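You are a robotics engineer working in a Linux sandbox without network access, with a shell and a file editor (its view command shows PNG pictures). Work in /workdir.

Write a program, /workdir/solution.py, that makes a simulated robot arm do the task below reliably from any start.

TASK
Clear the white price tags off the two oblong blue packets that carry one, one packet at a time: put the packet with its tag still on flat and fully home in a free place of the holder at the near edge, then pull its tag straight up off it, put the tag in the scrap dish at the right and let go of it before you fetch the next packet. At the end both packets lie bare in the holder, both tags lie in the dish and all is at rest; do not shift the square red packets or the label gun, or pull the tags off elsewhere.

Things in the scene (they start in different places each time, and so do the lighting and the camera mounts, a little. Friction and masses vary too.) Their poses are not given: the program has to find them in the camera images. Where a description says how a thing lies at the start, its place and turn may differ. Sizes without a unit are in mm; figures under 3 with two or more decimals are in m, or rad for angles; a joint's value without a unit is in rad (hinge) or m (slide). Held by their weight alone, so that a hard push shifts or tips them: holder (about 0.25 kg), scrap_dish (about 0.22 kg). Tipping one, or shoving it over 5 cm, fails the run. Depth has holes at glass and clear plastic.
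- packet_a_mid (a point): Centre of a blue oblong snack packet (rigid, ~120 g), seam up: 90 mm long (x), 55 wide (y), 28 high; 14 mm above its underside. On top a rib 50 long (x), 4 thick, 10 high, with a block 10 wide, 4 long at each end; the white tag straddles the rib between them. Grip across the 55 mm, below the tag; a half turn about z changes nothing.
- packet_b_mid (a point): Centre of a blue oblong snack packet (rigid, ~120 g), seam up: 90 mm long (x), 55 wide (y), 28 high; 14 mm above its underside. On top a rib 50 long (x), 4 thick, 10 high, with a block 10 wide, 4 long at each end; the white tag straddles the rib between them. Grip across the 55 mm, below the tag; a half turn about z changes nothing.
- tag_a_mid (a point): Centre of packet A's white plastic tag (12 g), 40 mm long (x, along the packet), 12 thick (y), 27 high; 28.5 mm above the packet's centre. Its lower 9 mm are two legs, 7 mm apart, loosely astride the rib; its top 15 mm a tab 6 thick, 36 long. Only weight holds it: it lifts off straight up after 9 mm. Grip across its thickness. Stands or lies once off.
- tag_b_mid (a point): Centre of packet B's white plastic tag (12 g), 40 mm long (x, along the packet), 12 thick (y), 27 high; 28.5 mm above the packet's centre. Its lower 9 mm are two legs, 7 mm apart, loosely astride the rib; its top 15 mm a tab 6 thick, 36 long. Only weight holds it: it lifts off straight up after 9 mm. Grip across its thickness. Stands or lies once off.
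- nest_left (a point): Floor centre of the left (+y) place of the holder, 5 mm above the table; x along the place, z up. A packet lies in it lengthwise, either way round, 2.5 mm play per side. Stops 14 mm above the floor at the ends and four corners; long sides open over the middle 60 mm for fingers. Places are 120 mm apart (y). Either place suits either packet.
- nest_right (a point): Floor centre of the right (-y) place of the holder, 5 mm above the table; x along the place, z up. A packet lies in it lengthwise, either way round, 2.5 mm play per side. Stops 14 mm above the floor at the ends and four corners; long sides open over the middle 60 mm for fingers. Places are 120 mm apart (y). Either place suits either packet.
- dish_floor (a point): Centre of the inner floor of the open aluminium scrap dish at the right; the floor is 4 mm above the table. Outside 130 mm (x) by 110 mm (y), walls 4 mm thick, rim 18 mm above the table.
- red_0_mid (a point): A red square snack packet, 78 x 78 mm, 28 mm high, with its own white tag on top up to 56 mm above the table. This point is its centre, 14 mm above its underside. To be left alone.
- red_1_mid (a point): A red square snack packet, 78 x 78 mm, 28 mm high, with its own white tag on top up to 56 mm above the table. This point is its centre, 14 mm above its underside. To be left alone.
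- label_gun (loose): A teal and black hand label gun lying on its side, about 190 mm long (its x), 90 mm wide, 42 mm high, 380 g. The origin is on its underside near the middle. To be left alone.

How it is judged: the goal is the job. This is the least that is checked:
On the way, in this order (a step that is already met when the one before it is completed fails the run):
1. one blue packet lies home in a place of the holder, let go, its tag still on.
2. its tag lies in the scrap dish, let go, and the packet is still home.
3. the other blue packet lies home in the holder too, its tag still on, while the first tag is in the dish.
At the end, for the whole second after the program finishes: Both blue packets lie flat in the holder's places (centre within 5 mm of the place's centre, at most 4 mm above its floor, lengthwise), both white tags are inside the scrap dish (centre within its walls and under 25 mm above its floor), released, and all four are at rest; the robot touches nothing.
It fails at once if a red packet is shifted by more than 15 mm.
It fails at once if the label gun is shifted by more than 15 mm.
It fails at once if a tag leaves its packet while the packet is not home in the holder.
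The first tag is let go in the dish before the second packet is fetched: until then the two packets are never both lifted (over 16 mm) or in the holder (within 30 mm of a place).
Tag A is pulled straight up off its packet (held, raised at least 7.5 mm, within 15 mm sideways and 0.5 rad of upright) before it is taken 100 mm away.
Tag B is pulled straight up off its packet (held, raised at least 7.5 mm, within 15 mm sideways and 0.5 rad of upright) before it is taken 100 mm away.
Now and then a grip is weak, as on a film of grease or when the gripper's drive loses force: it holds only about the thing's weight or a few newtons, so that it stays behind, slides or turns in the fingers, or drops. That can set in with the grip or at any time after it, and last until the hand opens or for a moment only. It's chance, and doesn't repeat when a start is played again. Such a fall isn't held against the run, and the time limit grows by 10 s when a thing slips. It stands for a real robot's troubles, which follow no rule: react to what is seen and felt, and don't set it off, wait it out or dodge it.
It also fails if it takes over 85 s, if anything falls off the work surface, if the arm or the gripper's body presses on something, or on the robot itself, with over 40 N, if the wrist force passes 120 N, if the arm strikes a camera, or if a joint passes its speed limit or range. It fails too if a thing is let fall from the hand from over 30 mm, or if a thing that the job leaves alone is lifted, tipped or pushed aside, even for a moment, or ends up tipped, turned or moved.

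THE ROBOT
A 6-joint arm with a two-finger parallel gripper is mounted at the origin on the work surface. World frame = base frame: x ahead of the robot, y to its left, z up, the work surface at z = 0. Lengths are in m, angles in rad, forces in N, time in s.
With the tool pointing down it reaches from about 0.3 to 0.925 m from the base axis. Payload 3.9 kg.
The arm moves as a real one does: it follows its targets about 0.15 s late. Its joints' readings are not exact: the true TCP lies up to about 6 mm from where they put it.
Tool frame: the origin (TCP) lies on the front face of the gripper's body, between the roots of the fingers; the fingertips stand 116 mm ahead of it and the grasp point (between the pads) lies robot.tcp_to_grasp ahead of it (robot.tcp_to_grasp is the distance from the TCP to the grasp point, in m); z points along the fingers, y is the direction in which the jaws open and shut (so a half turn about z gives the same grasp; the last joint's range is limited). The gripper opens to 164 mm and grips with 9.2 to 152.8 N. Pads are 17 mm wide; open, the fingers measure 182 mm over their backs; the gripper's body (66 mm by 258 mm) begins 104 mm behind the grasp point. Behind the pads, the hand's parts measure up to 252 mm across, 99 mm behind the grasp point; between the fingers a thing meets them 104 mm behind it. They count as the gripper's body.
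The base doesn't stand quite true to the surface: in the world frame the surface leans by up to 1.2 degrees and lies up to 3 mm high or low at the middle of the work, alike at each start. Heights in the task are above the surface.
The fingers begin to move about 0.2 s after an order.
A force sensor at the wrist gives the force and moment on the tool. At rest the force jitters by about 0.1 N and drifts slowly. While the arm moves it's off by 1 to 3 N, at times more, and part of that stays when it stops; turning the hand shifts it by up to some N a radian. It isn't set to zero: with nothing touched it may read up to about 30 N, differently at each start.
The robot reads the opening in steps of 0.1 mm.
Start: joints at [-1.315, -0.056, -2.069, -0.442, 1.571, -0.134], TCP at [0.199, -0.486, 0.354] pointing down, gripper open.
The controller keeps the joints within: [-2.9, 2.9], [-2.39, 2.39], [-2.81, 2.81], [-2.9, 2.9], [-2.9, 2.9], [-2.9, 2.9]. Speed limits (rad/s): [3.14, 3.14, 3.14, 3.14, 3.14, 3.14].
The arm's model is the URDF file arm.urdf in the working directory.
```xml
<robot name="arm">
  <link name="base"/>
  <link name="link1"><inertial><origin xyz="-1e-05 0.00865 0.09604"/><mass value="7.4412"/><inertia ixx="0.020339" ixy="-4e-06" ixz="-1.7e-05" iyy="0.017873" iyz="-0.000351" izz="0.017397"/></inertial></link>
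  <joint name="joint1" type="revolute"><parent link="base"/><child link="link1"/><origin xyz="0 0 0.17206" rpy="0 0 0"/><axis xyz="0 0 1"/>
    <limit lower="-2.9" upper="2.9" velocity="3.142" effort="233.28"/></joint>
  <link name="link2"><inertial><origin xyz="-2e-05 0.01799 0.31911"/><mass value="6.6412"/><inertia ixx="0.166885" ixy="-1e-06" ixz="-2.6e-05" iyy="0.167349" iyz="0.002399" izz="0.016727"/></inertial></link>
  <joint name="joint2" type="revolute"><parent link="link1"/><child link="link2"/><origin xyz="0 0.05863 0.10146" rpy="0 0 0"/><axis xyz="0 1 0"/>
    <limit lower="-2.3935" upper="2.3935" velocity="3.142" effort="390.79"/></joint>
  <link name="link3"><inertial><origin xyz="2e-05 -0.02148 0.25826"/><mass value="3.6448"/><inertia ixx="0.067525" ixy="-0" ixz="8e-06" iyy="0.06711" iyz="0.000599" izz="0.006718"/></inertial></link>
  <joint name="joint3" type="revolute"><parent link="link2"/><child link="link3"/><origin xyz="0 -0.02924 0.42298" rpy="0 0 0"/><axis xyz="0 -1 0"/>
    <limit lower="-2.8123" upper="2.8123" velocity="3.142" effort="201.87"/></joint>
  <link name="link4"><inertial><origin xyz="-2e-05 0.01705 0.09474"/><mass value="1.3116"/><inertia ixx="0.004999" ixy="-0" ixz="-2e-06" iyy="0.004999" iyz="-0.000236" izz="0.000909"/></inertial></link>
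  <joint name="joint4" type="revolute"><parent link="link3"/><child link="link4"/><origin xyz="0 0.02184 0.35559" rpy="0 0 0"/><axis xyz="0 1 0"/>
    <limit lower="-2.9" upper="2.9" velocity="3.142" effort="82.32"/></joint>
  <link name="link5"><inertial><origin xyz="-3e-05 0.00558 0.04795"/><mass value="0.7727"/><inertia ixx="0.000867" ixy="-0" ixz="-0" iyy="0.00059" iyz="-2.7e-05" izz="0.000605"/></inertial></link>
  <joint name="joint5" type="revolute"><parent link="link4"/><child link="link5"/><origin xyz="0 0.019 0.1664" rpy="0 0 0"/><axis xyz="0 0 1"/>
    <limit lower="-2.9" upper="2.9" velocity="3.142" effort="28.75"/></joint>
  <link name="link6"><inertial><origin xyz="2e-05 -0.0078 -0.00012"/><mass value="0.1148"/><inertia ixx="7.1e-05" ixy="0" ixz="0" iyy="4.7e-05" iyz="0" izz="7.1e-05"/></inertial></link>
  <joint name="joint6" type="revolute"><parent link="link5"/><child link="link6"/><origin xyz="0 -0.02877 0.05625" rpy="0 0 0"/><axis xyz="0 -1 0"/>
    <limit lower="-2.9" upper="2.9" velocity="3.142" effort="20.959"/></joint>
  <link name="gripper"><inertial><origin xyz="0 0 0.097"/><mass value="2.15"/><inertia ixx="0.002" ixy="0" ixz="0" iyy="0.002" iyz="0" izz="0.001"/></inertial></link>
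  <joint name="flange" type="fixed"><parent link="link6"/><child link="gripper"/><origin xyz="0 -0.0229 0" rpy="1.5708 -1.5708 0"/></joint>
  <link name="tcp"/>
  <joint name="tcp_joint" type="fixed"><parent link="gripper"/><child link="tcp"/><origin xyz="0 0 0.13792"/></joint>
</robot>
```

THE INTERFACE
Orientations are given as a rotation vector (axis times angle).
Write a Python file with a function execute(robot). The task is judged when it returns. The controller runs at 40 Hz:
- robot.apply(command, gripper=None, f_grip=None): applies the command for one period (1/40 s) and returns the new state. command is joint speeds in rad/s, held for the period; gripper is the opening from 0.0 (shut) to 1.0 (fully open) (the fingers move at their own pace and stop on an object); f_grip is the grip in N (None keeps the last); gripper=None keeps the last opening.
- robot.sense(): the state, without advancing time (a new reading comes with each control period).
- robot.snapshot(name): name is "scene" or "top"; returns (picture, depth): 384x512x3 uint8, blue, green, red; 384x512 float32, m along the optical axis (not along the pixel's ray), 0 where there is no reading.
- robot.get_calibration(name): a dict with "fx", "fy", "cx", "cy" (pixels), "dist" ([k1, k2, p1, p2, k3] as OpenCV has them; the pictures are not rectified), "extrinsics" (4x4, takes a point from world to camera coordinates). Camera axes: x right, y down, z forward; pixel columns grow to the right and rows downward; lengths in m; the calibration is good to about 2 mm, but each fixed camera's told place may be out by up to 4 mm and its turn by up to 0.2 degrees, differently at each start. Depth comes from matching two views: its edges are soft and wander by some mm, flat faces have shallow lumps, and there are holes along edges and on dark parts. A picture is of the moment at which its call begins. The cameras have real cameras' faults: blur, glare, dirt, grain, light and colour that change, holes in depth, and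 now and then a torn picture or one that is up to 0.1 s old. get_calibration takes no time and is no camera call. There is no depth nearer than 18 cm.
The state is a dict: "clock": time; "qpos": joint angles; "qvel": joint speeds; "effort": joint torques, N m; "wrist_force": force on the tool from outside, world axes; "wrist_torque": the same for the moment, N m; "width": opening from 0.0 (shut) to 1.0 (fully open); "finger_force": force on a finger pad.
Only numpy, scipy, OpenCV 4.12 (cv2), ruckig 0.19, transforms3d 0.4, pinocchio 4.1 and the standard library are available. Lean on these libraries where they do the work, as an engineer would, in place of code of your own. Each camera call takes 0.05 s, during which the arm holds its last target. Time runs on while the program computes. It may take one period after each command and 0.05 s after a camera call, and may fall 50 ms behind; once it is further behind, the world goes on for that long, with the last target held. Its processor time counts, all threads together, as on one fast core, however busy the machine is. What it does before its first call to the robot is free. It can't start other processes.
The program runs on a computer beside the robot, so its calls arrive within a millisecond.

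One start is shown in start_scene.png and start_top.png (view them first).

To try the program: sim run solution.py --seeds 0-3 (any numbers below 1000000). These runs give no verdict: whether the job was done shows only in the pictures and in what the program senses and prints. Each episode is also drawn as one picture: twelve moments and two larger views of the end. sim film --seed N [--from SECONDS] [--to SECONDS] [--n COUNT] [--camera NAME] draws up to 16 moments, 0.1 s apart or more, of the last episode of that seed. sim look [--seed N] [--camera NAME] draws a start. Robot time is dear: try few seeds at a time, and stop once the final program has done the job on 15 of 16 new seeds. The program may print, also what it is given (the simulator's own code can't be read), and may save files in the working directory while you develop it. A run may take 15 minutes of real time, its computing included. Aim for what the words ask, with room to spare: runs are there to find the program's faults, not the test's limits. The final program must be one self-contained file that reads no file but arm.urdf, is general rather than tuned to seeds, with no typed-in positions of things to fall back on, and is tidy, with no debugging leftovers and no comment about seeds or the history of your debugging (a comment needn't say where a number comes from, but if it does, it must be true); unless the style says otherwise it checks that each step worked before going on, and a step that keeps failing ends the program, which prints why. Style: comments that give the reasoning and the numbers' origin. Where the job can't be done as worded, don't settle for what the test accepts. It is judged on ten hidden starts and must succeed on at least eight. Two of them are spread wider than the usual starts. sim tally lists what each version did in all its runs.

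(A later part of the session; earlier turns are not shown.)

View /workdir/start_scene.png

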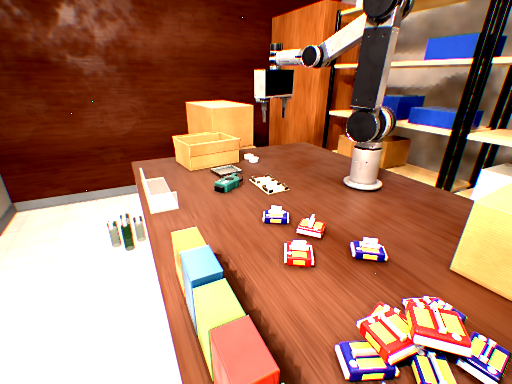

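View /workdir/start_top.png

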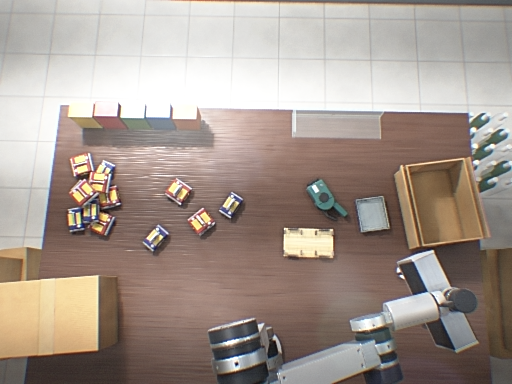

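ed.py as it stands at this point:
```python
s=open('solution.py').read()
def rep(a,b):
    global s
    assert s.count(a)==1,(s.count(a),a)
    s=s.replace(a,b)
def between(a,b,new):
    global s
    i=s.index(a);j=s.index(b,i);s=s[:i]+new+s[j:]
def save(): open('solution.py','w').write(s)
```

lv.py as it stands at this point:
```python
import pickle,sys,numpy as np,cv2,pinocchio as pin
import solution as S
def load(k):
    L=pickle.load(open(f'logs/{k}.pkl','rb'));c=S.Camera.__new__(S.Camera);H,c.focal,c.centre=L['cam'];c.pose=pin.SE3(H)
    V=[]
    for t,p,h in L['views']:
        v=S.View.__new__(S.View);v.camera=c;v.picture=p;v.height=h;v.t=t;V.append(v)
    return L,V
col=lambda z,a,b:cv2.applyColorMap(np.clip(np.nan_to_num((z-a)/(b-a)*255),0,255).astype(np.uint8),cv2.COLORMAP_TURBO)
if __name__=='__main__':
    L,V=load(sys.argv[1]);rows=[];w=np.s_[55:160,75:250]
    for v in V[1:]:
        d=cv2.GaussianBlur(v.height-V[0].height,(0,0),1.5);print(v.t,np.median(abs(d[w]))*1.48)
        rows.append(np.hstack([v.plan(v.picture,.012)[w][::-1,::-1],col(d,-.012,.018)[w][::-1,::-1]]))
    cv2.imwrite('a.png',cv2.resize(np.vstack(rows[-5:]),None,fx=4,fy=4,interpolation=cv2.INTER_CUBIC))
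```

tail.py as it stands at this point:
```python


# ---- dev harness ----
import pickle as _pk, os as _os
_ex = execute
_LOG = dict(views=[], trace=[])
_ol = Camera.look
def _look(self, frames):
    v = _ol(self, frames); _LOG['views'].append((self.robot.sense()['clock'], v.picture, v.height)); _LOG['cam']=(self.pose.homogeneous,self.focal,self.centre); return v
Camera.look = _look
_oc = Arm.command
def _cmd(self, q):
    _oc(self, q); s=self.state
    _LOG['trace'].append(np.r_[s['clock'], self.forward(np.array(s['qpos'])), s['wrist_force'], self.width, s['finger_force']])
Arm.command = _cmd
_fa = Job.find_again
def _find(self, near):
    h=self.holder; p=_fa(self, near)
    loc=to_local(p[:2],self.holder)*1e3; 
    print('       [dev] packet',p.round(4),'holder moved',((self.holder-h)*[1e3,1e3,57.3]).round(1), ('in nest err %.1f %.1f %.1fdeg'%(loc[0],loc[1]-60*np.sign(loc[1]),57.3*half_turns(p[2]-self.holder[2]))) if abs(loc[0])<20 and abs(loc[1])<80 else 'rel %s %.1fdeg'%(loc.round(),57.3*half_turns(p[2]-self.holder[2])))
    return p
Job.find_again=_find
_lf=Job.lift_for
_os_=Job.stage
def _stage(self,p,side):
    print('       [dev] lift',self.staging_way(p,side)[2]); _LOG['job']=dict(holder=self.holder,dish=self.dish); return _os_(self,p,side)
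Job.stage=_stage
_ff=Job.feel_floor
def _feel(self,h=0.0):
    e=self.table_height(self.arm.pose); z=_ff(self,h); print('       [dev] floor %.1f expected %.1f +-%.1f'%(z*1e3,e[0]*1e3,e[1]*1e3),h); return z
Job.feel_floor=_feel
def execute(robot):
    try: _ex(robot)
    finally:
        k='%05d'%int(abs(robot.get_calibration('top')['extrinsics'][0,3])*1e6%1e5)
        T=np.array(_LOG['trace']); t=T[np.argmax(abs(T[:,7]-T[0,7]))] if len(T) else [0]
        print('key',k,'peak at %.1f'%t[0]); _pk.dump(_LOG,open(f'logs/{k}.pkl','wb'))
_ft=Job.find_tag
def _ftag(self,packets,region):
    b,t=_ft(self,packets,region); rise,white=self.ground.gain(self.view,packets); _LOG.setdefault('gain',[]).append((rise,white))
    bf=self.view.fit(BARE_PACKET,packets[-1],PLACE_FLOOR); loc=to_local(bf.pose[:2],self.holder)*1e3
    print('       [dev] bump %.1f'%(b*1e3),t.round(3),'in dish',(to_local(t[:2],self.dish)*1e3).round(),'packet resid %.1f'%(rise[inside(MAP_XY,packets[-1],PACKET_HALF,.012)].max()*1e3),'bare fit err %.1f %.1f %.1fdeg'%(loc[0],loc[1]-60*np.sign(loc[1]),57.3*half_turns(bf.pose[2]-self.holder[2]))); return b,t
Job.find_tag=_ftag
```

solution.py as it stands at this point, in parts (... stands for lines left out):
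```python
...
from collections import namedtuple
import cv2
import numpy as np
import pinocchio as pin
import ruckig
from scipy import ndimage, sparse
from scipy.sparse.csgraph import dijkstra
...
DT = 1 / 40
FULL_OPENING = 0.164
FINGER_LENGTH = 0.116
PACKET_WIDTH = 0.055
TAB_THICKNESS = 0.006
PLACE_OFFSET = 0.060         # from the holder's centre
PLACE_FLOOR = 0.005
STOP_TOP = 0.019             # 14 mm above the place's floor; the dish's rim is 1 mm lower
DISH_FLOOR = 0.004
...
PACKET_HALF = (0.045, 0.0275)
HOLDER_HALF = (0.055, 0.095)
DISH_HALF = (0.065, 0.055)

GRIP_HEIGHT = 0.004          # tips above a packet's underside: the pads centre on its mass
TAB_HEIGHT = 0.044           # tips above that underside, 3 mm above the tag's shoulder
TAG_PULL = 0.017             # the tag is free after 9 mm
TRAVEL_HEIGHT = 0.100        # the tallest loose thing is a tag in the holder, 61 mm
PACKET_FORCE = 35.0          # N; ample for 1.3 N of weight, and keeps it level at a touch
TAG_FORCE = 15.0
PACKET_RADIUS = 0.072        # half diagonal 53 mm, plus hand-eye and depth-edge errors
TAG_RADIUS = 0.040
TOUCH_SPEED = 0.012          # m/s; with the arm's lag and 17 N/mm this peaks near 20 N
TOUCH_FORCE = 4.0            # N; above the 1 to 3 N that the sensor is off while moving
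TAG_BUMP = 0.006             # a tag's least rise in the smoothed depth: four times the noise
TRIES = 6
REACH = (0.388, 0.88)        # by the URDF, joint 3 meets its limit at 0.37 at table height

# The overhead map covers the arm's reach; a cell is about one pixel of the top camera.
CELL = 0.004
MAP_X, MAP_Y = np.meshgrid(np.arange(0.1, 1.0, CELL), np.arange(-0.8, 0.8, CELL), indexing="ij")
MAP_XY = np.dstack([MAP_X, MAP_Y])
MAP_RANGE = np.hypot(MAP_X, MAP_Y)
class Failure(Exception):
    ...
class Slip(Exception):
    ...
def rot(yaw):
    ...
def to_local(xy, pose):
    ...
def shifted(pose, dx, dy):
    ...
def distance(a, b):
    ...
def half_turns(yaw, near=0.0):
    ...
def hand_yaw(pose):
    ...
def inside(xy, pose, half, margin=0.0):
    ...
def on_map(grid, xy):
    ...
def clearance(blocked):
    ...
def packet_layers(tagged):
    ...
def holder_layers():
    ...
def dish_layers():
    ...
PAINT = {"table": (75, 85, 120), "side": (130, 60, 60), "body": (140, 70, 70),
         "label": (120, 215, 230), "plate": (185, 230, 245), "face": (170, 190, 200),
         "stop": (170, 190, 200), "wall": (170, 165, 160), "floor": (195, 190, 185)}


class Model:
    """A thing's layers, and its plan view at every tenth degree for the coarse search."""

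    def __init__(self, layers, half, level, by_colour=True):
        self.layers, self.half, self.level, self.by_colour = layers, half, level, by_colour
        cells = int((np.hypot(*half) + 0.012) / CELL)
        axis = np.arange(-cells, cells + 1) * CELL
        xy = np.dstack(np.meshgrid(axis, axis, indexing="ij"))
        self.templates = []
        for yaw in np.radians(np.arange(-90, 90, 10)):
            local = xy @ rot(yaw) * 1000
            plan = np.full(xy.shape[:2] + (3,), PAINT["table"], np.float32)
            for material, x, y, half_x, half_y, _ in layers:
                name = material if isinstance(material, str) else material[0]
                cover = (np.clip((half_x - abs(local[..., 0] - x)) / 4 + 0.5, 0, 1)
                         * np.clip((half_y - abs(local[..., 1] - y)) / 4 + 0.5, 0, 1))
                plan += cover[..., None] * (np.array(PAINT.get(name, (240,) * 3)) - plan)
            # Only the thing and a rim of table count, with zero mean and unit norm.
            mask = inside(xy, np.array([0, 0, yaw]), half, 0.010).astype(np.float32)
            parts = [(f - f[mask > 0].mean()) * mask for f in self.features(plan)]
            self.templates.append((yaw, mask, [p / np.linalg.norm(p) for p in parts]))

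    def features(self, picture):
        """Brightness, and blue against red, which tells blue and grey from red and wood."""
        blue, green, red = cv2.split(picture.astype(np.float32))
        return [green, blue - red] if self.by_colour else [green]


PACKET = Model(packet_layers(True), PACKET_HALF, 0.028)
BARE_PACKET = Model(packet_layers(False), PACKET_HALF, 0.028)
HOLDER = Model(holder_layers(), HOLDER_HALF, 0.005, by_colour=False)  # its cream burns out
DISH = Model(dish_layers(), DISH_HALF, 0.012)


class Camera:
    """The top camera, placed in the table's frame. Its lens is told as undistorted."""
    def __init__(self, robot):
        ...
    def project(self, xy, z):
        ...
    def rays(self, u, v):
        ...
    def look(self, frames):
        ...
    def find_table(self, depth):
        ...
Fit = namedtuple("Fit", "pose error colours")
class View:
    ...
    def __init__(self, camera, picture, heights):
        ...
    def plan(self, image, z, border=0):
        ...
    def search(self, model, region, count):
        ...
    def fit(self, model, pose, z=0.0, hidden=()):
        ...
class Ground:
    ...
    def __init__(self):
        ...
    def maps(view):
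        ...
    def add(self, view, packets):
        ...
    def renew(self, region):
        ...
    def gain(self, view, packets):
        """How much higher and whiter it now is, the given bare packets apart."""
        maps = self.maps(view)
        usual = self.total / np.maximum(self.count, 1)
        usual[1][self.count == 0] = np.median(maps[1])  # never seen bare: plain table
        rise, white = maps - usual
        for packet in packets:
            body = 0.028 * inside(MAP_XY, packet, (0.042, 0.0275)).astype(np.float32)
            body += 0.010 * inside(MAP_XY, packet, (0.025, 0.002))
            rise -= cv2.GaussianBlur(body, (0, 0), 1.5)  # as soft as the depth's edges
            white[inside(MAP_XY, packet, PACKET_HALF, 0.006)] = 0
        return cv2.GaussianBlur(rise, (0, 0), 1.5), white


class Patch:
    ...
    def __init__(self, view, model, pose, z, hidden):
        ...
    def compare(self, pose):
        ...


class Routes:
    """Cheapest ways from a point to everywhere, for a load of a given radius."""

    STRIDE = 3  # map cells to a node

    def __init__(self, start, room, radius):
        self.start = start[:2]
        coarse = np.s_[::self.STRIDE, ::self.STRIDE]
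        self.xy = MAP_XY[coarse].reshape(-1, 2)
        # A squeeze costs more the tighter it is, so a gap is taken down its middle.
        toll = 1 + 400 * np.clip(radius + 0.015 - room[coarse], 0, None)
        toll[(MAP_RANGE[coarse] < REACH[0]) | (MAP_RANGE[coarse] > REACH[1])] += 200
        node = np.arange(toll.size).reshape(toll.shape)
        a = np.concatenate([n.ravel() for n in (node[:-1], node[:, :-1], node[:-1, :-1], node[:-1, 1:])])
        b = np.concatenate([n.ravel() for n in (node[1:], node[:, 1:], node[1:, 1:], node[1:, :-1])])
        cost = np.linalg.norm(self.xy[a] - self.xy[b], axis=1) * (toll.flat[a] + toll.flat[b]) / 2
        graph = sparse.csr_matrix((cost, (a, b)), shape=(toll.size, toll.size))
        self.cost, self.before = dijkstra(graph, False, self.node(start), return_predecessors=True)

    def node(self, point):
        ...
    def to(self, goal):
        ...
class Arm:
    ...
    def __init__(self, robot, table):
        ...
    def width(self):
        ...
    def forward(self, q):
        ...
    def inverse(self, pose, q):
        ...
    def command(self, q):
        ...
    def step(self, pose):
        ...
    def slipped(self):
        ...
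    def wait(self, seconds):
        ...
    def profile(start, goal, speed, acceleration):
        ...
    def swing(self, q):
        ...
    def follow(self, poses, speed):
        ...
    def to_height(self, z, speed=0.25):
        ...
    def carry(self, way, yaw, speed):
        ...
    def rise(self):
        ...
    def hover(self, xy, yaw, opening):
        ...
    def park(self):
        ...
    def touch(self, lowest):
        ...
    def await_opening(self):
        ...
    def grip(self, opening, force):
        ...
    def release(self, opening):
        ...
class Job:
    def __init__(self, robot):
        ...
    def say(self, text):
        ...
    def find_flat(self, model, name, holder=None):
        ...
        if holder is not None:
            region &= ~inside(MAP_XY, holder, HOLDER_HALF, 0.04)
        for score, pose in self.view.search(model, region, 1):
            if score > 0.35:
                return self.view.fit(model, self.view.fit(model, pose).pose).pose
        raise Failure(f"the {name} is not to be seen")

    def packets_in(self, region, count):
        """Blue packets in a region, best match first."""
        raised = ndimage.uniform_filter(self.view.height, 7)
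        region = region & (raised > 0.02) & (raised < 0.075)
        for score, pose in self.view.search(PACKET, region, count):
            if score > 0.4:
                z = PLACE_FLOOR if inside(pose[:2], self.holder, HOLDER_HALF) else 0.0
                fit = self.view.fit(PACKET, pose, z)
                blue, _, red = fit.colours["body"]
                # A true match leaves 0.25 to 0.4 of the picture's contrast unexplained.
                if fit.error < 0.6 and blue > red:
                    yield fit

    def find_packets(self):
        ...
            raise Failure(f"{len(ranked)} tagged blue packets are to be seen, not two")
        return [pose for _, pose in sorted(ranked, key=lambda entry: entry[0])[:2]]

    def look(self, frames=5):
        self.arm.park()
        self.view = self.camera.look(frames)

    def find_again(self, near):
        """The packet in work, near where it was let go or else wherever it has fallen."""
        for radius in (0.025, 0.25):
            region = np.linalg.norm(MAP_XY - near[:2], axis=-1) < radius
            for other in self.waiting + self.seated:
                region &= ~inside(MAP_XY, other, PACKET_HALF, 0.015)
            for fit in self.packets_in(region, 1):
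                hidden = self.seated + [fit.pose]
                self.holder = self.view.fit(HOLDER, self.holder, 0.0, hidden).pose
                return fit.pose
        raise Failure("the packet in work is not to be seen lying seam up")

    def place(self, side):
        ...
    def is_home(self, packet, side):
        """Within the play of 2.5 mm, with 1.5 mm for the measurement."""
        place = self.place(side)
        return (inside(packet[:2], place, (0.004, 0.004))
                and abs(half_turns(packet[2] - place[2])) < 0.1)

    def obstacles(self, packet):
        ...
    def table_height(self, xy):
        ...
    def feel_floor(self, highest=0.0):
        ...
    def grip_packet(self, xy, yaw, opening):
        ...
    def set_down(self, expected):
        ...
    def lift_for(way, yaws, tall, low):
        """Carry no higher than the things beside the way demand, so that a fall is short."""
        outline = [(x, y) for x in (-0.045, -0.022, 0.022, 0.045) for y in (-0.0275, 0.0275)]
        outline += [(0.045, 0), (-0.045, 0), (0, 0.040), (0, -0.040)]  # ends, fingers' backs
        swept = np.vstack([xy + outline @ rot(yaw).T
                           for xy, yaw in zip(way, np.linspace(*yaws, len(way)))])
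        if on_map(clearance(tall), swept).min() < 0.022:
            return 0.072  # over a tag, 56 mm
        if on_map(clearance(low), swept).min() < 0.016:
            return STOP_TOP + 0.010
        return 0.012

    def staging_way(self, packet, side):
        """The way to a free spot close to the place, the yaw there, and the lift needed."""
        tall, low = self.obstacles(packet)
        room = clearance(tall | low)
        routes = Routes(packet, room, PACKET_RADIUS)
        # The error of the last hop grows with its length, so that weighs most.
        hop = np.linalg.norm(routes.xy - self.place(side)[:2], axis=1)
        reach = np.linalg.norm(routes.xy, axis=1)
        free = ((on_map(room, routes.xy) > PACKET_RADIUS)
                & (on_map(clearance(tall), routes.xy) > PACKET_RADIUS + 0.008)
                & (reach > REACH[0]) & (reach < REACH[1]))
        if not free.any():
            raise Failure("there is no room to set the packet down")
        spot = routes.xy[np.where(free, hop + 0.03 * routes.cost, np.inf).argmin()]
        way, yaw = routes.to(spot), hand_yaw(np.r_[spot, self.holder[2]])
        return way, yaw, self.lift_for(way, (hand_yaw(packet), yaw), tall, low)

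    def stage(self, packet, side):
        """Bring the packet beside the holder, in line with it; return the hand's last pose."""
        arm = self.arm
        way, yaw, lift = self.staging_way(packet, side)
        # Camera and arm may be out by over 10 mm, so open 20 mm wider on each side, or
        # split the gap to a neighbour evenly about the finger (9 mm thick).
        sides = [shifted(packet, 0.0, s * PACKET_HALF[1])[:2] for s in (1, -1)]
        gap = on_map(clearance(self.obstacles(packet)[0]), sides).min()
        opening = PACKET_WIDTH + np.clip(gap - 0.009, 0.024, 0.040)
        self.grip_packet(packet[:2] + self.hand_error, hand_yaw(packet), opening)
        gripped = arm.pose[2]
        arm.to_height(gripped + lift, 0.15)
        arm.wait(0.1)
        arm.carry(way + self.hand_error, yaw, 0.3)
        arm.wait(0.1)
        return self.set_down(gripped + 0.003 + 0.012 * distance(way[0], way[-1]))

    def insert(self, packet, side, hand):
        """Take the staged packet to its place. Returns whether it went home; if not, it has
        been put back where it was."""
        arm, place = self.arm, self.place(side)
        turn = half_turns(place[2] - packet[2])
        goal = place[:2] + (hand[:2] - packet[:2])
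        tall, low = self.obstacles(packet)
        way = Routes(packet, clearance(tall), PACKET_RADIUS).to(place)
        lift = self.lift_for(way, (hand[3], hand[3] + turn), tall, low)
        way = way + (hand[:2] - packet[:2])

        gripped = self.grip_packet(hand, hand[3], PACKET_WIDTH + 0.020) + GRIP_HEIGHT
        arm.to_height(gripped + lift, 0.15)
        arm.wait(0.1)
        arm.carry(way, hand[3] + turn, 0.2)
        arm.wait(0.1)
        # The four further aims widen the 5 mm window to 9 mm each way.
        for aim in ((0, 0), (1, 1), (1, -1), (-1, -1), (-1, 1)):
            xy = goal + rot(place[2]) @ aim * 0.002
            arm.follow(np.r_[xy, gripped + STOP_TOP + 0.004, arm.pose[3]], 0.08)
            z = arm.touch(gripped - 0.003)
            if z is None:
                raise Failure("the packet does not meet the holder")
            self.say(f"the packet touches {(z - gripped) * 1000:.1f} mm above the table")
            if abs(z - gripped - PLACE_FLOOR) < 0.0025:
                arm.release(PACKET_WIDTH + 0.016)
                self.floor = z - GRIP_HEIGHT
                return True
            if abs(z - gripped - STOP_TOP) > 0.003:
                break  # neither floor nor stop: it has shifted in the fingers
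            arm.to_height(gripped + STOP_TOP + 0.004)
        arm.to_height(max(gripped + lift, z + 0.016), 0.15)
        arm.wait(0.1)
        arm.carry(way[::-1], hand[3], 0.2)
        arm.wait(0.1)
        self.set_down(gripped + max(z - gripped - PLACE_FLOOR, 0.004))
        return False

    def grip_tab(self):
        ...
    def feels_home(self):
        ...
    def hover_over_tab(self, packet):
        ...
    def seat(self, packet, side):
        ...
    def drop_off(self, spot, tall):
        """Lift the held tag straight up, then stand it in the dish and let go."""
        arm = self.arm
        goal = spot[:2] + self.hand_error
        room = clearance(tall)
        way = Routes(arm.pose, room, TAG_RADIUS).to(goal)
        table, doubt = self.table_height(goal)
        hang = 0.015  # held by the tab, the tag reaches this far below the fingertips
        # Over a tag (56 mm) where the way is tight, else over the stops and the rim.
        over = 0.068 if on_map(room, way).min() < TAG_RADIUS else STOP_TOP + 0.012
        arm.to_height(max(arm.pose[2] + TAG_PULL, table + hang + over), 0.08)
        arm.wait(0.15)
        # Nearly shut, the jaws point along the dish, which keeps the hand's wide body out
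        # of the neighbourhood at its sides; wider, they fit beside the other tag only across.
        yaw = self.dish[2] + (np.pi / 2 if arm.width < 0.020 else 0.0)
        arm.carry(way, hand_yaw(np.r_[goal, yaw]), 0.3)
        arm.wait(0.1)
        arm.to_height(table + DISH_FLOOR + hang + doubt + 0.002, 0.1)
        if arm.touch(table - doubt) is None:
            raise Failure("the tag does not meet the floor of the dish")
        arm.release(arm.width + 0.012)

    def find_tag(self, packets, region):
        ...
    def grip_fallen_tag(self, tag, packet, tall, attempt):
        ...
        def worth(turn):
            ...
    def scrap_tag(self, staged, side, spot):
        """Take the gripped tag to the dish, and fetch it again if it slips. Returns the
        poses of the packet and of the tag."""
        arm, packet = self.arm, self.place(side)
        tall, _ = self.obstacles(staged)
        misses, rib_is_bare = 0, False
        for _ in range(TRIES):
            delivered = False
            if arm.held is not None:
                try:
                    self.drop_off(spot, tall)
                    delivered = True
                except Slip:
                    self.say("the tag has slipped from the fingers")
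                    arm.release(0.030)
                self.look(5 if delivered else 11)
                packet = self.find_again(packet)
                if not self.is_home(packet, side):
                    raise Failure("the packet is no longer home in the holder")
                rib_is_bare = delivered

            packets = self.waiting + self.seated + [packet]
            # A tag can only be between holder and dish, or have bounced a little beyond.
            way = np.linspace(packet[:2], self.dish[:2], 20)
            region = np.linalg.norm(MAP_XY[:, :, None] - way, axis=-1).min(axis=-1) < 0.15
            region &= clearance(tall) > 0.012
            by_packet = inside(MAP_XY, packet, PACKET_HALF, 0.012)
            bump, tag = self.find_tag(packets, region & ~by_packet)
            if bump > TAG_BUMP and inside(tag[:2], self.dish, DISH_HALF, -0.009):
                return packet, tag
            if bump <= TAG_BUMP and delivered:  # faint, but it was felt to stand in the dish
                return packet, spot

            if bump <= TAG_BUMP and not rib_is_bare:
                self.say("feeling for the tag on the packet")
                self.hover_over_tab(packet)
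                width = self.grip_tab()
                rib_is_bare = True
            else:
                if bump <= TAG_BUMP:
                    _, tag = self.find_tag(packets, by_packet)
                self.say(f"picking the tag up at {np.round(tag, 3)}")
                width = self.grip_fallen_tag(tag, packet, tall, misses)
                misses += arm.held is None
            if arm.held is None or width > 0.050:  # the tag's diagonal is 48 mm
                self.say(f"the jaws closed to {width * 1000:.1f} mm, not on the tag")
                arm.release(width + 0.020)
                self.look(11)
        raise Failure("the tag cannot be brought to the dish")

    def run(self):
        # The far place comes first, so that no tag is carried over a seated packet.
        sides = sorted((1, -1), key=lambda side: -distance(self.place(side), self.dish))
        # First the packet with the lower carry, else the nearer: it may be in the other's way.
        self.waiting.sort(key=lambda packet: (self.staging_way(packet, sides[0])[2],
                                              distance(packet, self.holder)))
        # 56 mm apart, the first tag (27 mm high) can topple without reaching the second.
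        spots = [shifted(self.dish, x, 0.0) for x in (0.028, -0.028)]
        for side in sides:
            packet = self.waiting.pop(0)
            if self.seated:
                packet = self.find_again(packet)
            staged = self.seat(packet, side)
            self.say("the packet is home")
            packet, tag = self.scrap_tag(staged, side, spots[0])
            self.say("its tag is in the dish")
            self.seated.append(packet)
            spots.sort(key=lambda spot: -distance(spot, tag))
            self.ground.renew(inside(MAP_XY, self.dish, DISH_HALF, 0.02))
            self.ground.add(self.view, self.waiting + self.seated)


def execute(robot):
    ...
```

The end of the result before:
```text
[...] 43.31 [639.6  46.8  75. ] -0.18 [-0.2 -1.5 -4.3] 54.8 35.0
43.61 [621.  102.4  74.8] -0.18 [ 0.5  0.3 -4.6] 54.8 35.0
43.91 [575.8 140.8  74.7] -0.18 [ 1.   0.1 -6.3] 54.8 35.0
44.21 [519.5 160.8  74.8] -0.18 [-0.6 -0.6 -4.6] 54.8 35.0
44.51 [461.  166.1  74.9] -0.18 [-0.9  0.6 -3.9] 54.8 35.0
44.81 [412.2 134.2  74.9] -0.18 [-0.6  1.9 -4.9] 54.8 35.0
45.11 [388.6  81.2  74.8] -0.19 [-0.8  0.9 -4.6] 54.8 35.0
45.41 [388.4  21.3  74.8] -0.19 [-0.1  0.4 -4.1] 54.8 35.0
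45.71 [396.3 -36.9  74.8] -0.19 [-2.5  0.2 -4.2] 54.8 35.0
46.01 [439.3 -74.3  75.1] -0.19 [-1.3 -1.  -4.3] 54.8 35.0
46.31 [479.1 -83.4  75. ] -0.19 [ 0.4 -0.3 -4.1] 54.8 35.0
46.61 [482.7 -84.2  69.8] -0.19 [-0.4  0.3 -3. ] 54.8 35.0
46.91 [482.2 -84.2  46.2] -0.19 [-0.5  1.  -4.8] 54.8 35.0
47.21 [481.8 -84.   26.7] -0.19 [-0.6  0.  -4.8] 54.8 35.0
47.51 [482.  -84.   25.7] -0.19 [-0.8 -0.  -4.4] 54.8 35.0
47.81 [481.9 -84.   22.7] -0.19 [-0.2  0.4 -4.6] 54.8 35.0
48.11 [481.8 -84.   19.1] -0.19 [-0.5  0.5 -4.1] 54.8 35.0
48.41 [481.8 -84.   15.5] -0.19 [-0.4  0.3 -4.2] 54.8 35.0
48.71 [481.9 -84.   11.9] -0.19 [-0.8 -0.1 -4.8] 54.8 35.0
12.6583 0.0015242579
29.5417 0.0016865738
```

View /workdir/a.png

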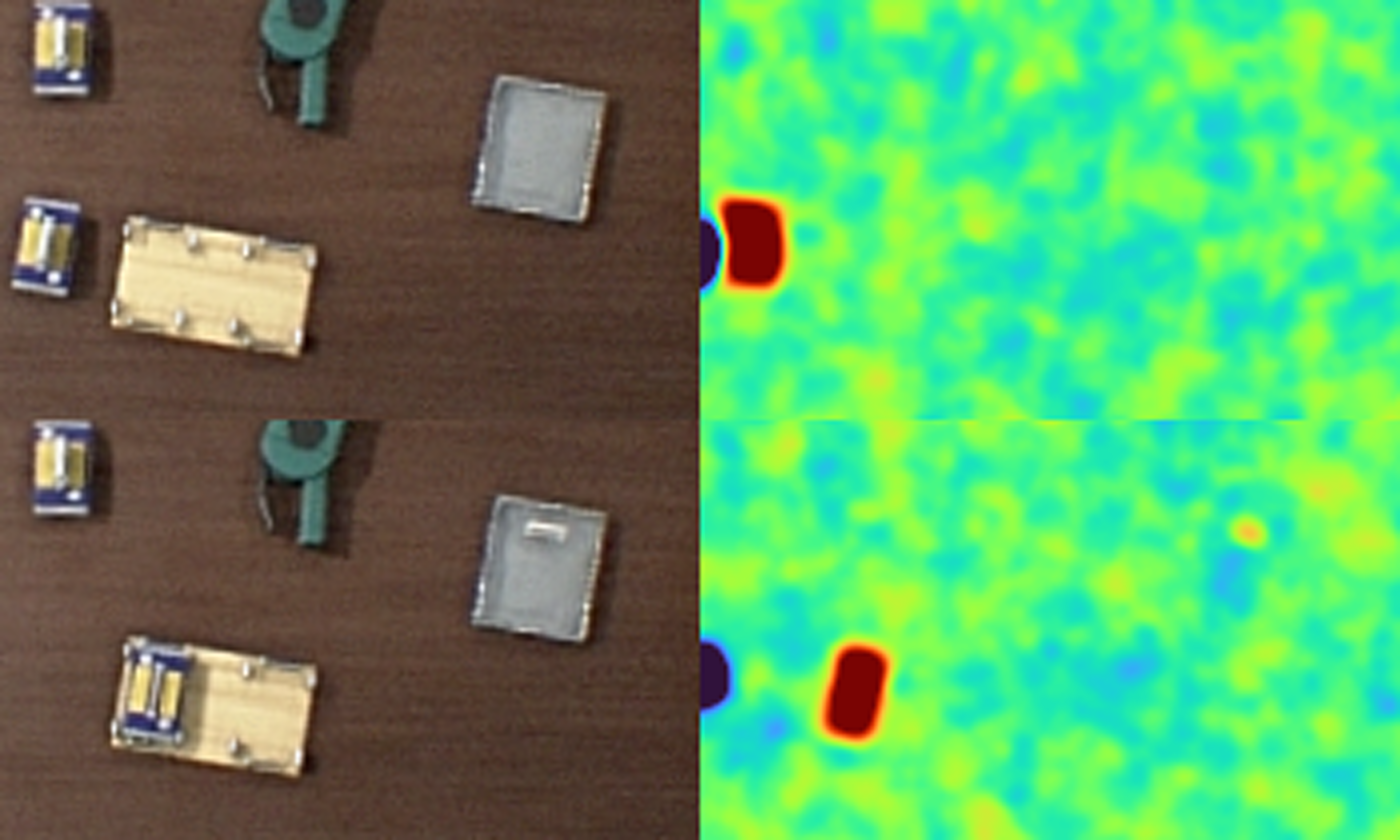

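```bash
cd /workdir; python3 - <<'E'
from ed import *
rep('''    def __init__(self, layers, half, level, by_colour=True):''','''    def __init__(self, layers, half, level, rim=0.010, by_colour=True):''')
rep("half, 0.010).astype","half, rim).astype")
rep('''PACKET = Model(packet_layers(True), PACKET_HALF, 0.028)
BARE_PACKET = Model(packet_layers(False), PACKET_HALF, 0.028)''','''# A packet may lie on the dark table or on the bright holder, so its templates have no rim.
PACKET = Model(packet_layers(True), PACKET_HALF, 0.028, rim=0.0)
BARE_PACKET = Model(packet_layers(False), PACKET_HALF, 0.028, rim=0.0)''')
rep('''    def packets_in(self, region, count):''','''    def packets_in(self, region, count, model=PACKET):''')
rep('self.view.search(PACKET, region, count)','self.view.search(model, region, count)')
rep('fit = self.view.fit(PACKET, pose, z)','fit = self.view.fit(model, pose, z)')
rep('if score > 0.4:','if score > 0.3:')
rep('''    def find_again(self, near):''','''    def find_again(self, near, model=PACKET):''')
rep('self.packets_in(region, 1)','self.packets_in(region, 2, model)')
rep('''                packet = self.find_again(packet)
                if not self.is_home''','''                packet = self.find_again(packet, BARE_PACKET if delivered else PACKET)
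                if not self.is_home''')
rep('''        """Within the play of 2.5 mm, with 1.5 mm for the measurement."""''','''        """Within the play of 2.5 mm, with room for shadows on the plate to skew the fit."""''')
rep("(0.004, 0.004))","(0.006, 0.006))")
rep("1.7, 4.5)","2.1, 5.5)")
# routes
rep('''    def __init__(self, start, room, radius):''','''    def __init__(self, start, room, radius, caution=400):''')
rep("toll = 1 + 400 * np","toll = 1 + caution * np")
rep("            return 0.072  # over a tag, 56 mm","            return HIGH_LIFT")
rep("PACKET_FORCE = 35.0","HIGH_LIFT = 0.072            # carries a packet over a tag, 56 mm\nPACKET_FORCE = 35.0")
between('''        room = clearance(tall | low)
''','    def stage(self','''        room, tall_room = clearance(tall | low), clearance(tall)
        hops = Routes(self.place(side), tall_room, PACKET_RADIUS, DIRECT)
        reach = np.linalg.norm(hops.xy, axis=1)
        free = ((on_map(room, hops.xy) > PACKET_RADIUS)
                & (on_map(tall_room, hops.xy) > PACKET_RADIUS + 0.008)
                & (reach > REACH[0]) & (reach < REACH[1]))
        if not free.any():
            raise Failure("there is no room to set the packet down")
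        # Try to get round everything, else over the low things only, else over anything.
        for space, caution in ((room, WARY), (tall_room, WARY), (tall_room, DIRECT)):
            routes = Routes(packet, space, PACKET_RADIUS, caution)
            # The error of the last hop grows with its length, so that weighs most.
            spot = hops.xy[np.where(free, hops.cost + 0.02 * routes.cost, np.inf).argmin()]
            way, yaw = routes.to(spot), hand_yaw(np.r_[spot, self.holder[2]])
            lift = self.lift_for(way, (hand_yaw(packet), yaw), tall, low)
            if lift < HIGH_LIFT:
                break
        return way, yaw, lift

''')
rep("radius, caution=400)","radius, caution)")
rep("Routes(packet, clearance(tall), PACKET_RADIUS).to(place)","Routes(packet, clearance(tall), PACKET_RADIUS, DIRECT).to(place)")
rep("Routes(arm.pose, room, TAG_RADIUS)","Routes(arm.pose, room, TAG_RADIUS, WARY)")
rep("TOUCH_SPEED = ","WARY, DIRECT = 400, 25       # a way's extra cost, per m of room that it lacks\nTOUCH_SPEED = ")
between('''            if abs(z - gripped - PLACE_FLOOR) < 0.0025:''','''        arm.wait(0.1)
        arm.carry(way[::-1]''','''            if z - gripped < STOP_TOP - 0.003:
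                arm.release(PACKET_WIDTH + 0.016)
                # A packet that has slid in the fingers gives no measure of the floor.
                steady = abs(z - gripped - PLACE_FLOOR) < 0.002
                self.floor = (z if steady else gripped + PLACE_FLOOR) - GRIP_HEIGHT
                return True
            if z - gripped > STOP_TOP + 0.003:
                break  # higher than the stops: it has slid or turned in the fingers
            arm.to_height(gripped + STOP_TOP + 0.004)
        arm.to_height(max(gripped + lift, z + 0.020), 0.15)
''')
rep('''Returns whether it went home; if not, it has
        been put back where it was."""''','''Returns whether it went down past the stops;
        if not, it has been put back where it was."""''')
rep('''        return cv2.GaussianBlur(rise, (0, 0), 1.5), white''','''        # On dark ground, a bump that hasn't also turned white is only noise.
        noise = (usual[1] < 130) & (cv2.dilate(cv2.blur(white, (3, 3)), np.ones((5, 5))) < 30)
        for packet in packets:
            noise &= ~inside(MAP_XY, packet, PACKET_HALF, 0.012)
        return cv2.GaussianBlur(rise, (0, 0), 1.5) * ~noise, white''')
rep('''            way = np.linspace(packet[:2], self.dish[:2], 20)
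            region = np.linalg.norm(MAP_XY[:, :, None] - way, axis=-1).min(axis=-1) < 0.15
            region &= clearance(tall) > 0.012
            by_packet = inside(MAP_XY, packet, PACKET_HALF, 0.012)
            bump, tag = self.find_tag(packets, region & ~by_packet)
''','''            span = self.dish[:2] - packet[:2]
            between = np.r_[packet[:2] + span / 2, np.arctan2(span[1], span[0])]
            region = inside(MAP_XY, between, (np.linalg.norm(span) / 2, 0.0), 0.15)
            region &= clearance(tall) > 0.012
            by_packet = inside(MAP_XY, packet, PACKET_HALF, 0.012)
            bump, tag = self.find_tag(packets, inside(MAP_XY, self.dish, DISH_HALF))
            if bump <= TAG_BUMP or not delivered:
                bump, tag = self.find_tag(packets, region & ~by_packet)
''')
save()
E
sed -i 's/def _find(self, near):/def _find(self, near, *a):/; s/_fa(self, near)/_fa(self, near, *a)/' tail.py
cat > off2.py <<'E'
import glob,numpy as np,cv2,solution as S
from lv import load
from scipy import ndimage
T=[]
for f in sorted(glob.glob('logs/*.pkl')):
    L,V=load(f[5:-4]);print(f)
    j=S.Job.__new__(S.Job);j.holder=L['job']['holder'];j.dish=L['job']['dish']
    for v in V:
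        lab,_=ndimage.label(v.height>.013);v.tall=np.isin(lab,np.unique(lab[v.height>.023]))|(v.height<-.03)
    j.view=V[0];P=j.find_packets()
    r=(S.MAP_RANGE>.3)&(S.MAP_RANGE<.925);ra=ndimage.uniform_filter(V[0].height,7)
    print('  ',[(round(float(a),2),p[:2].round(2).tolist()) for a,p in V[0].search(S.PACKET,r&(ra>.02)&(ra<.075),5)],np.round(P,3).tolist())
    im=V[0].plan(V[0].picture,.02);im[V[0].tall]//=2
    P.sort(key=lambda p:(j.staging_way(p,1)[2],S.distance(p,j.holder)))
    for p,side,v in zip(P,(1,-1),(V[0],V[2])):
        j.view=v;w,y,l=j.staging_way(p,side)
        for q in w: im[tuple(np.rint((q-S.MAP_XY[0,0])/S.CELL).astype(int))]=(0,255,0) if l<.02 else (0,255,255) if l<.05 else (0,0,255)
    T.append(im[::-1,::-1][30:180])
    j.view=V[-1]
    for s in(1,-1):
        reg=np.linalg.norm(S.MAP_XY-j.place(s)[:2],axis=-1)<.025
        for m in(S.PACKET,S.BARE_PACKET):print('   seated',round(float(V[-1].search(m,reg,1)[0][0]),2),[round(x.error,2) for x in j.packets_in(reg,1,m)],end='')
    print()
T+=[T[0]*0]*(len(T)%2)
cv2.imwrite('a.png',cv2.resize(np.vstack([np.hstack(T[i:i+2]) for i in range(0,len(T),2)]),None,fx=2.2,fy=2.2))
E
python3 off2.py
```

View /workdir/a.png

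```text
logs/09718.pkl
   [(0.81, [0.68, 0.22]), (0.76, [0.58, 0.12]), (0.72, [0.47, 0.72]), (0.66, [0.5, 0.66]), (0.48, [0.77, 0.09])] [[0.582, 0.124, 0.051], [0.675, 0.218, -0.98]]
   seated 0.76 [np.float64(0.56)]   seated 0.74 [np.float64(0.58)]   seated 0.72 [np.float64(0.58)]   seated 0.7 [np.float64(0.6)]
logs/22575.pkl
   [(0.72, [0.57, 0.15]), (0.72, [0.62, 0.36]), (0.63, [0.48, 0.72]), (0.58, [0.51, 0.67]), (0.44, [0.41, -0.58])] [[0.575, 0.152, 0.498], [0.618, 0.356, 1.027]]
   seated 0.78 [np.float64(0.57)]   seated 0.81 [np.float64(0.57)]   seated 0.77 [np.float64(0.47)]   seated 0.76 [np.float64(0.48)]
logs/24997.pkl
   [(0.7, [0.42, 0.46]), (0.67, [0.47, 0.72]), (0.66, [0.59, 0.39]), (0.56, [0.51, 0.66]), (0.43, [0.47, 0.6])] [[0.59, 0.393, 0.228], [0.422, 0.461, -0.703]]
   seated 0.78 [np.float64(0.45)]   seated 0.78 [np.float64(0.46)]   seated 0.79 [np.float64(0.39)]   seated 0.74 [np.float64(0.41)]
logs/45918.pkl
   [(0.78, [0.64, 0.05]), (0.77, [0.66, 0.24]), (0.71, [0.46, 0.73]), (0.64, [0.5, 0.67]), (0.54, [0.47, 0.21])] [[0.663, 0.243, -0.432], [0.639, 0.048, 0.587]]
   seated 0.77 [np.float64(0.51)]   seated 0.78 [np.float64(0.52)]   seated 0.81 [np.float64(0.39)]   seated 0.81 [np.float64(0.4)]
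logs/52789.pkl
   [(0.76, [0.69, 0.14]), (0.76, [0.48, 0.22]), (0.58, [0.51, 0.67]), (0.57, [0.48, 0.72]), (0.45, [0.42, -0.58])] [[0.479, 0.221, -1.482], [0.69, 0.137, -0.021]]
   seated 0.78 []   seated 0.78 []   seated 0.34 []   seated 0.26 []
```

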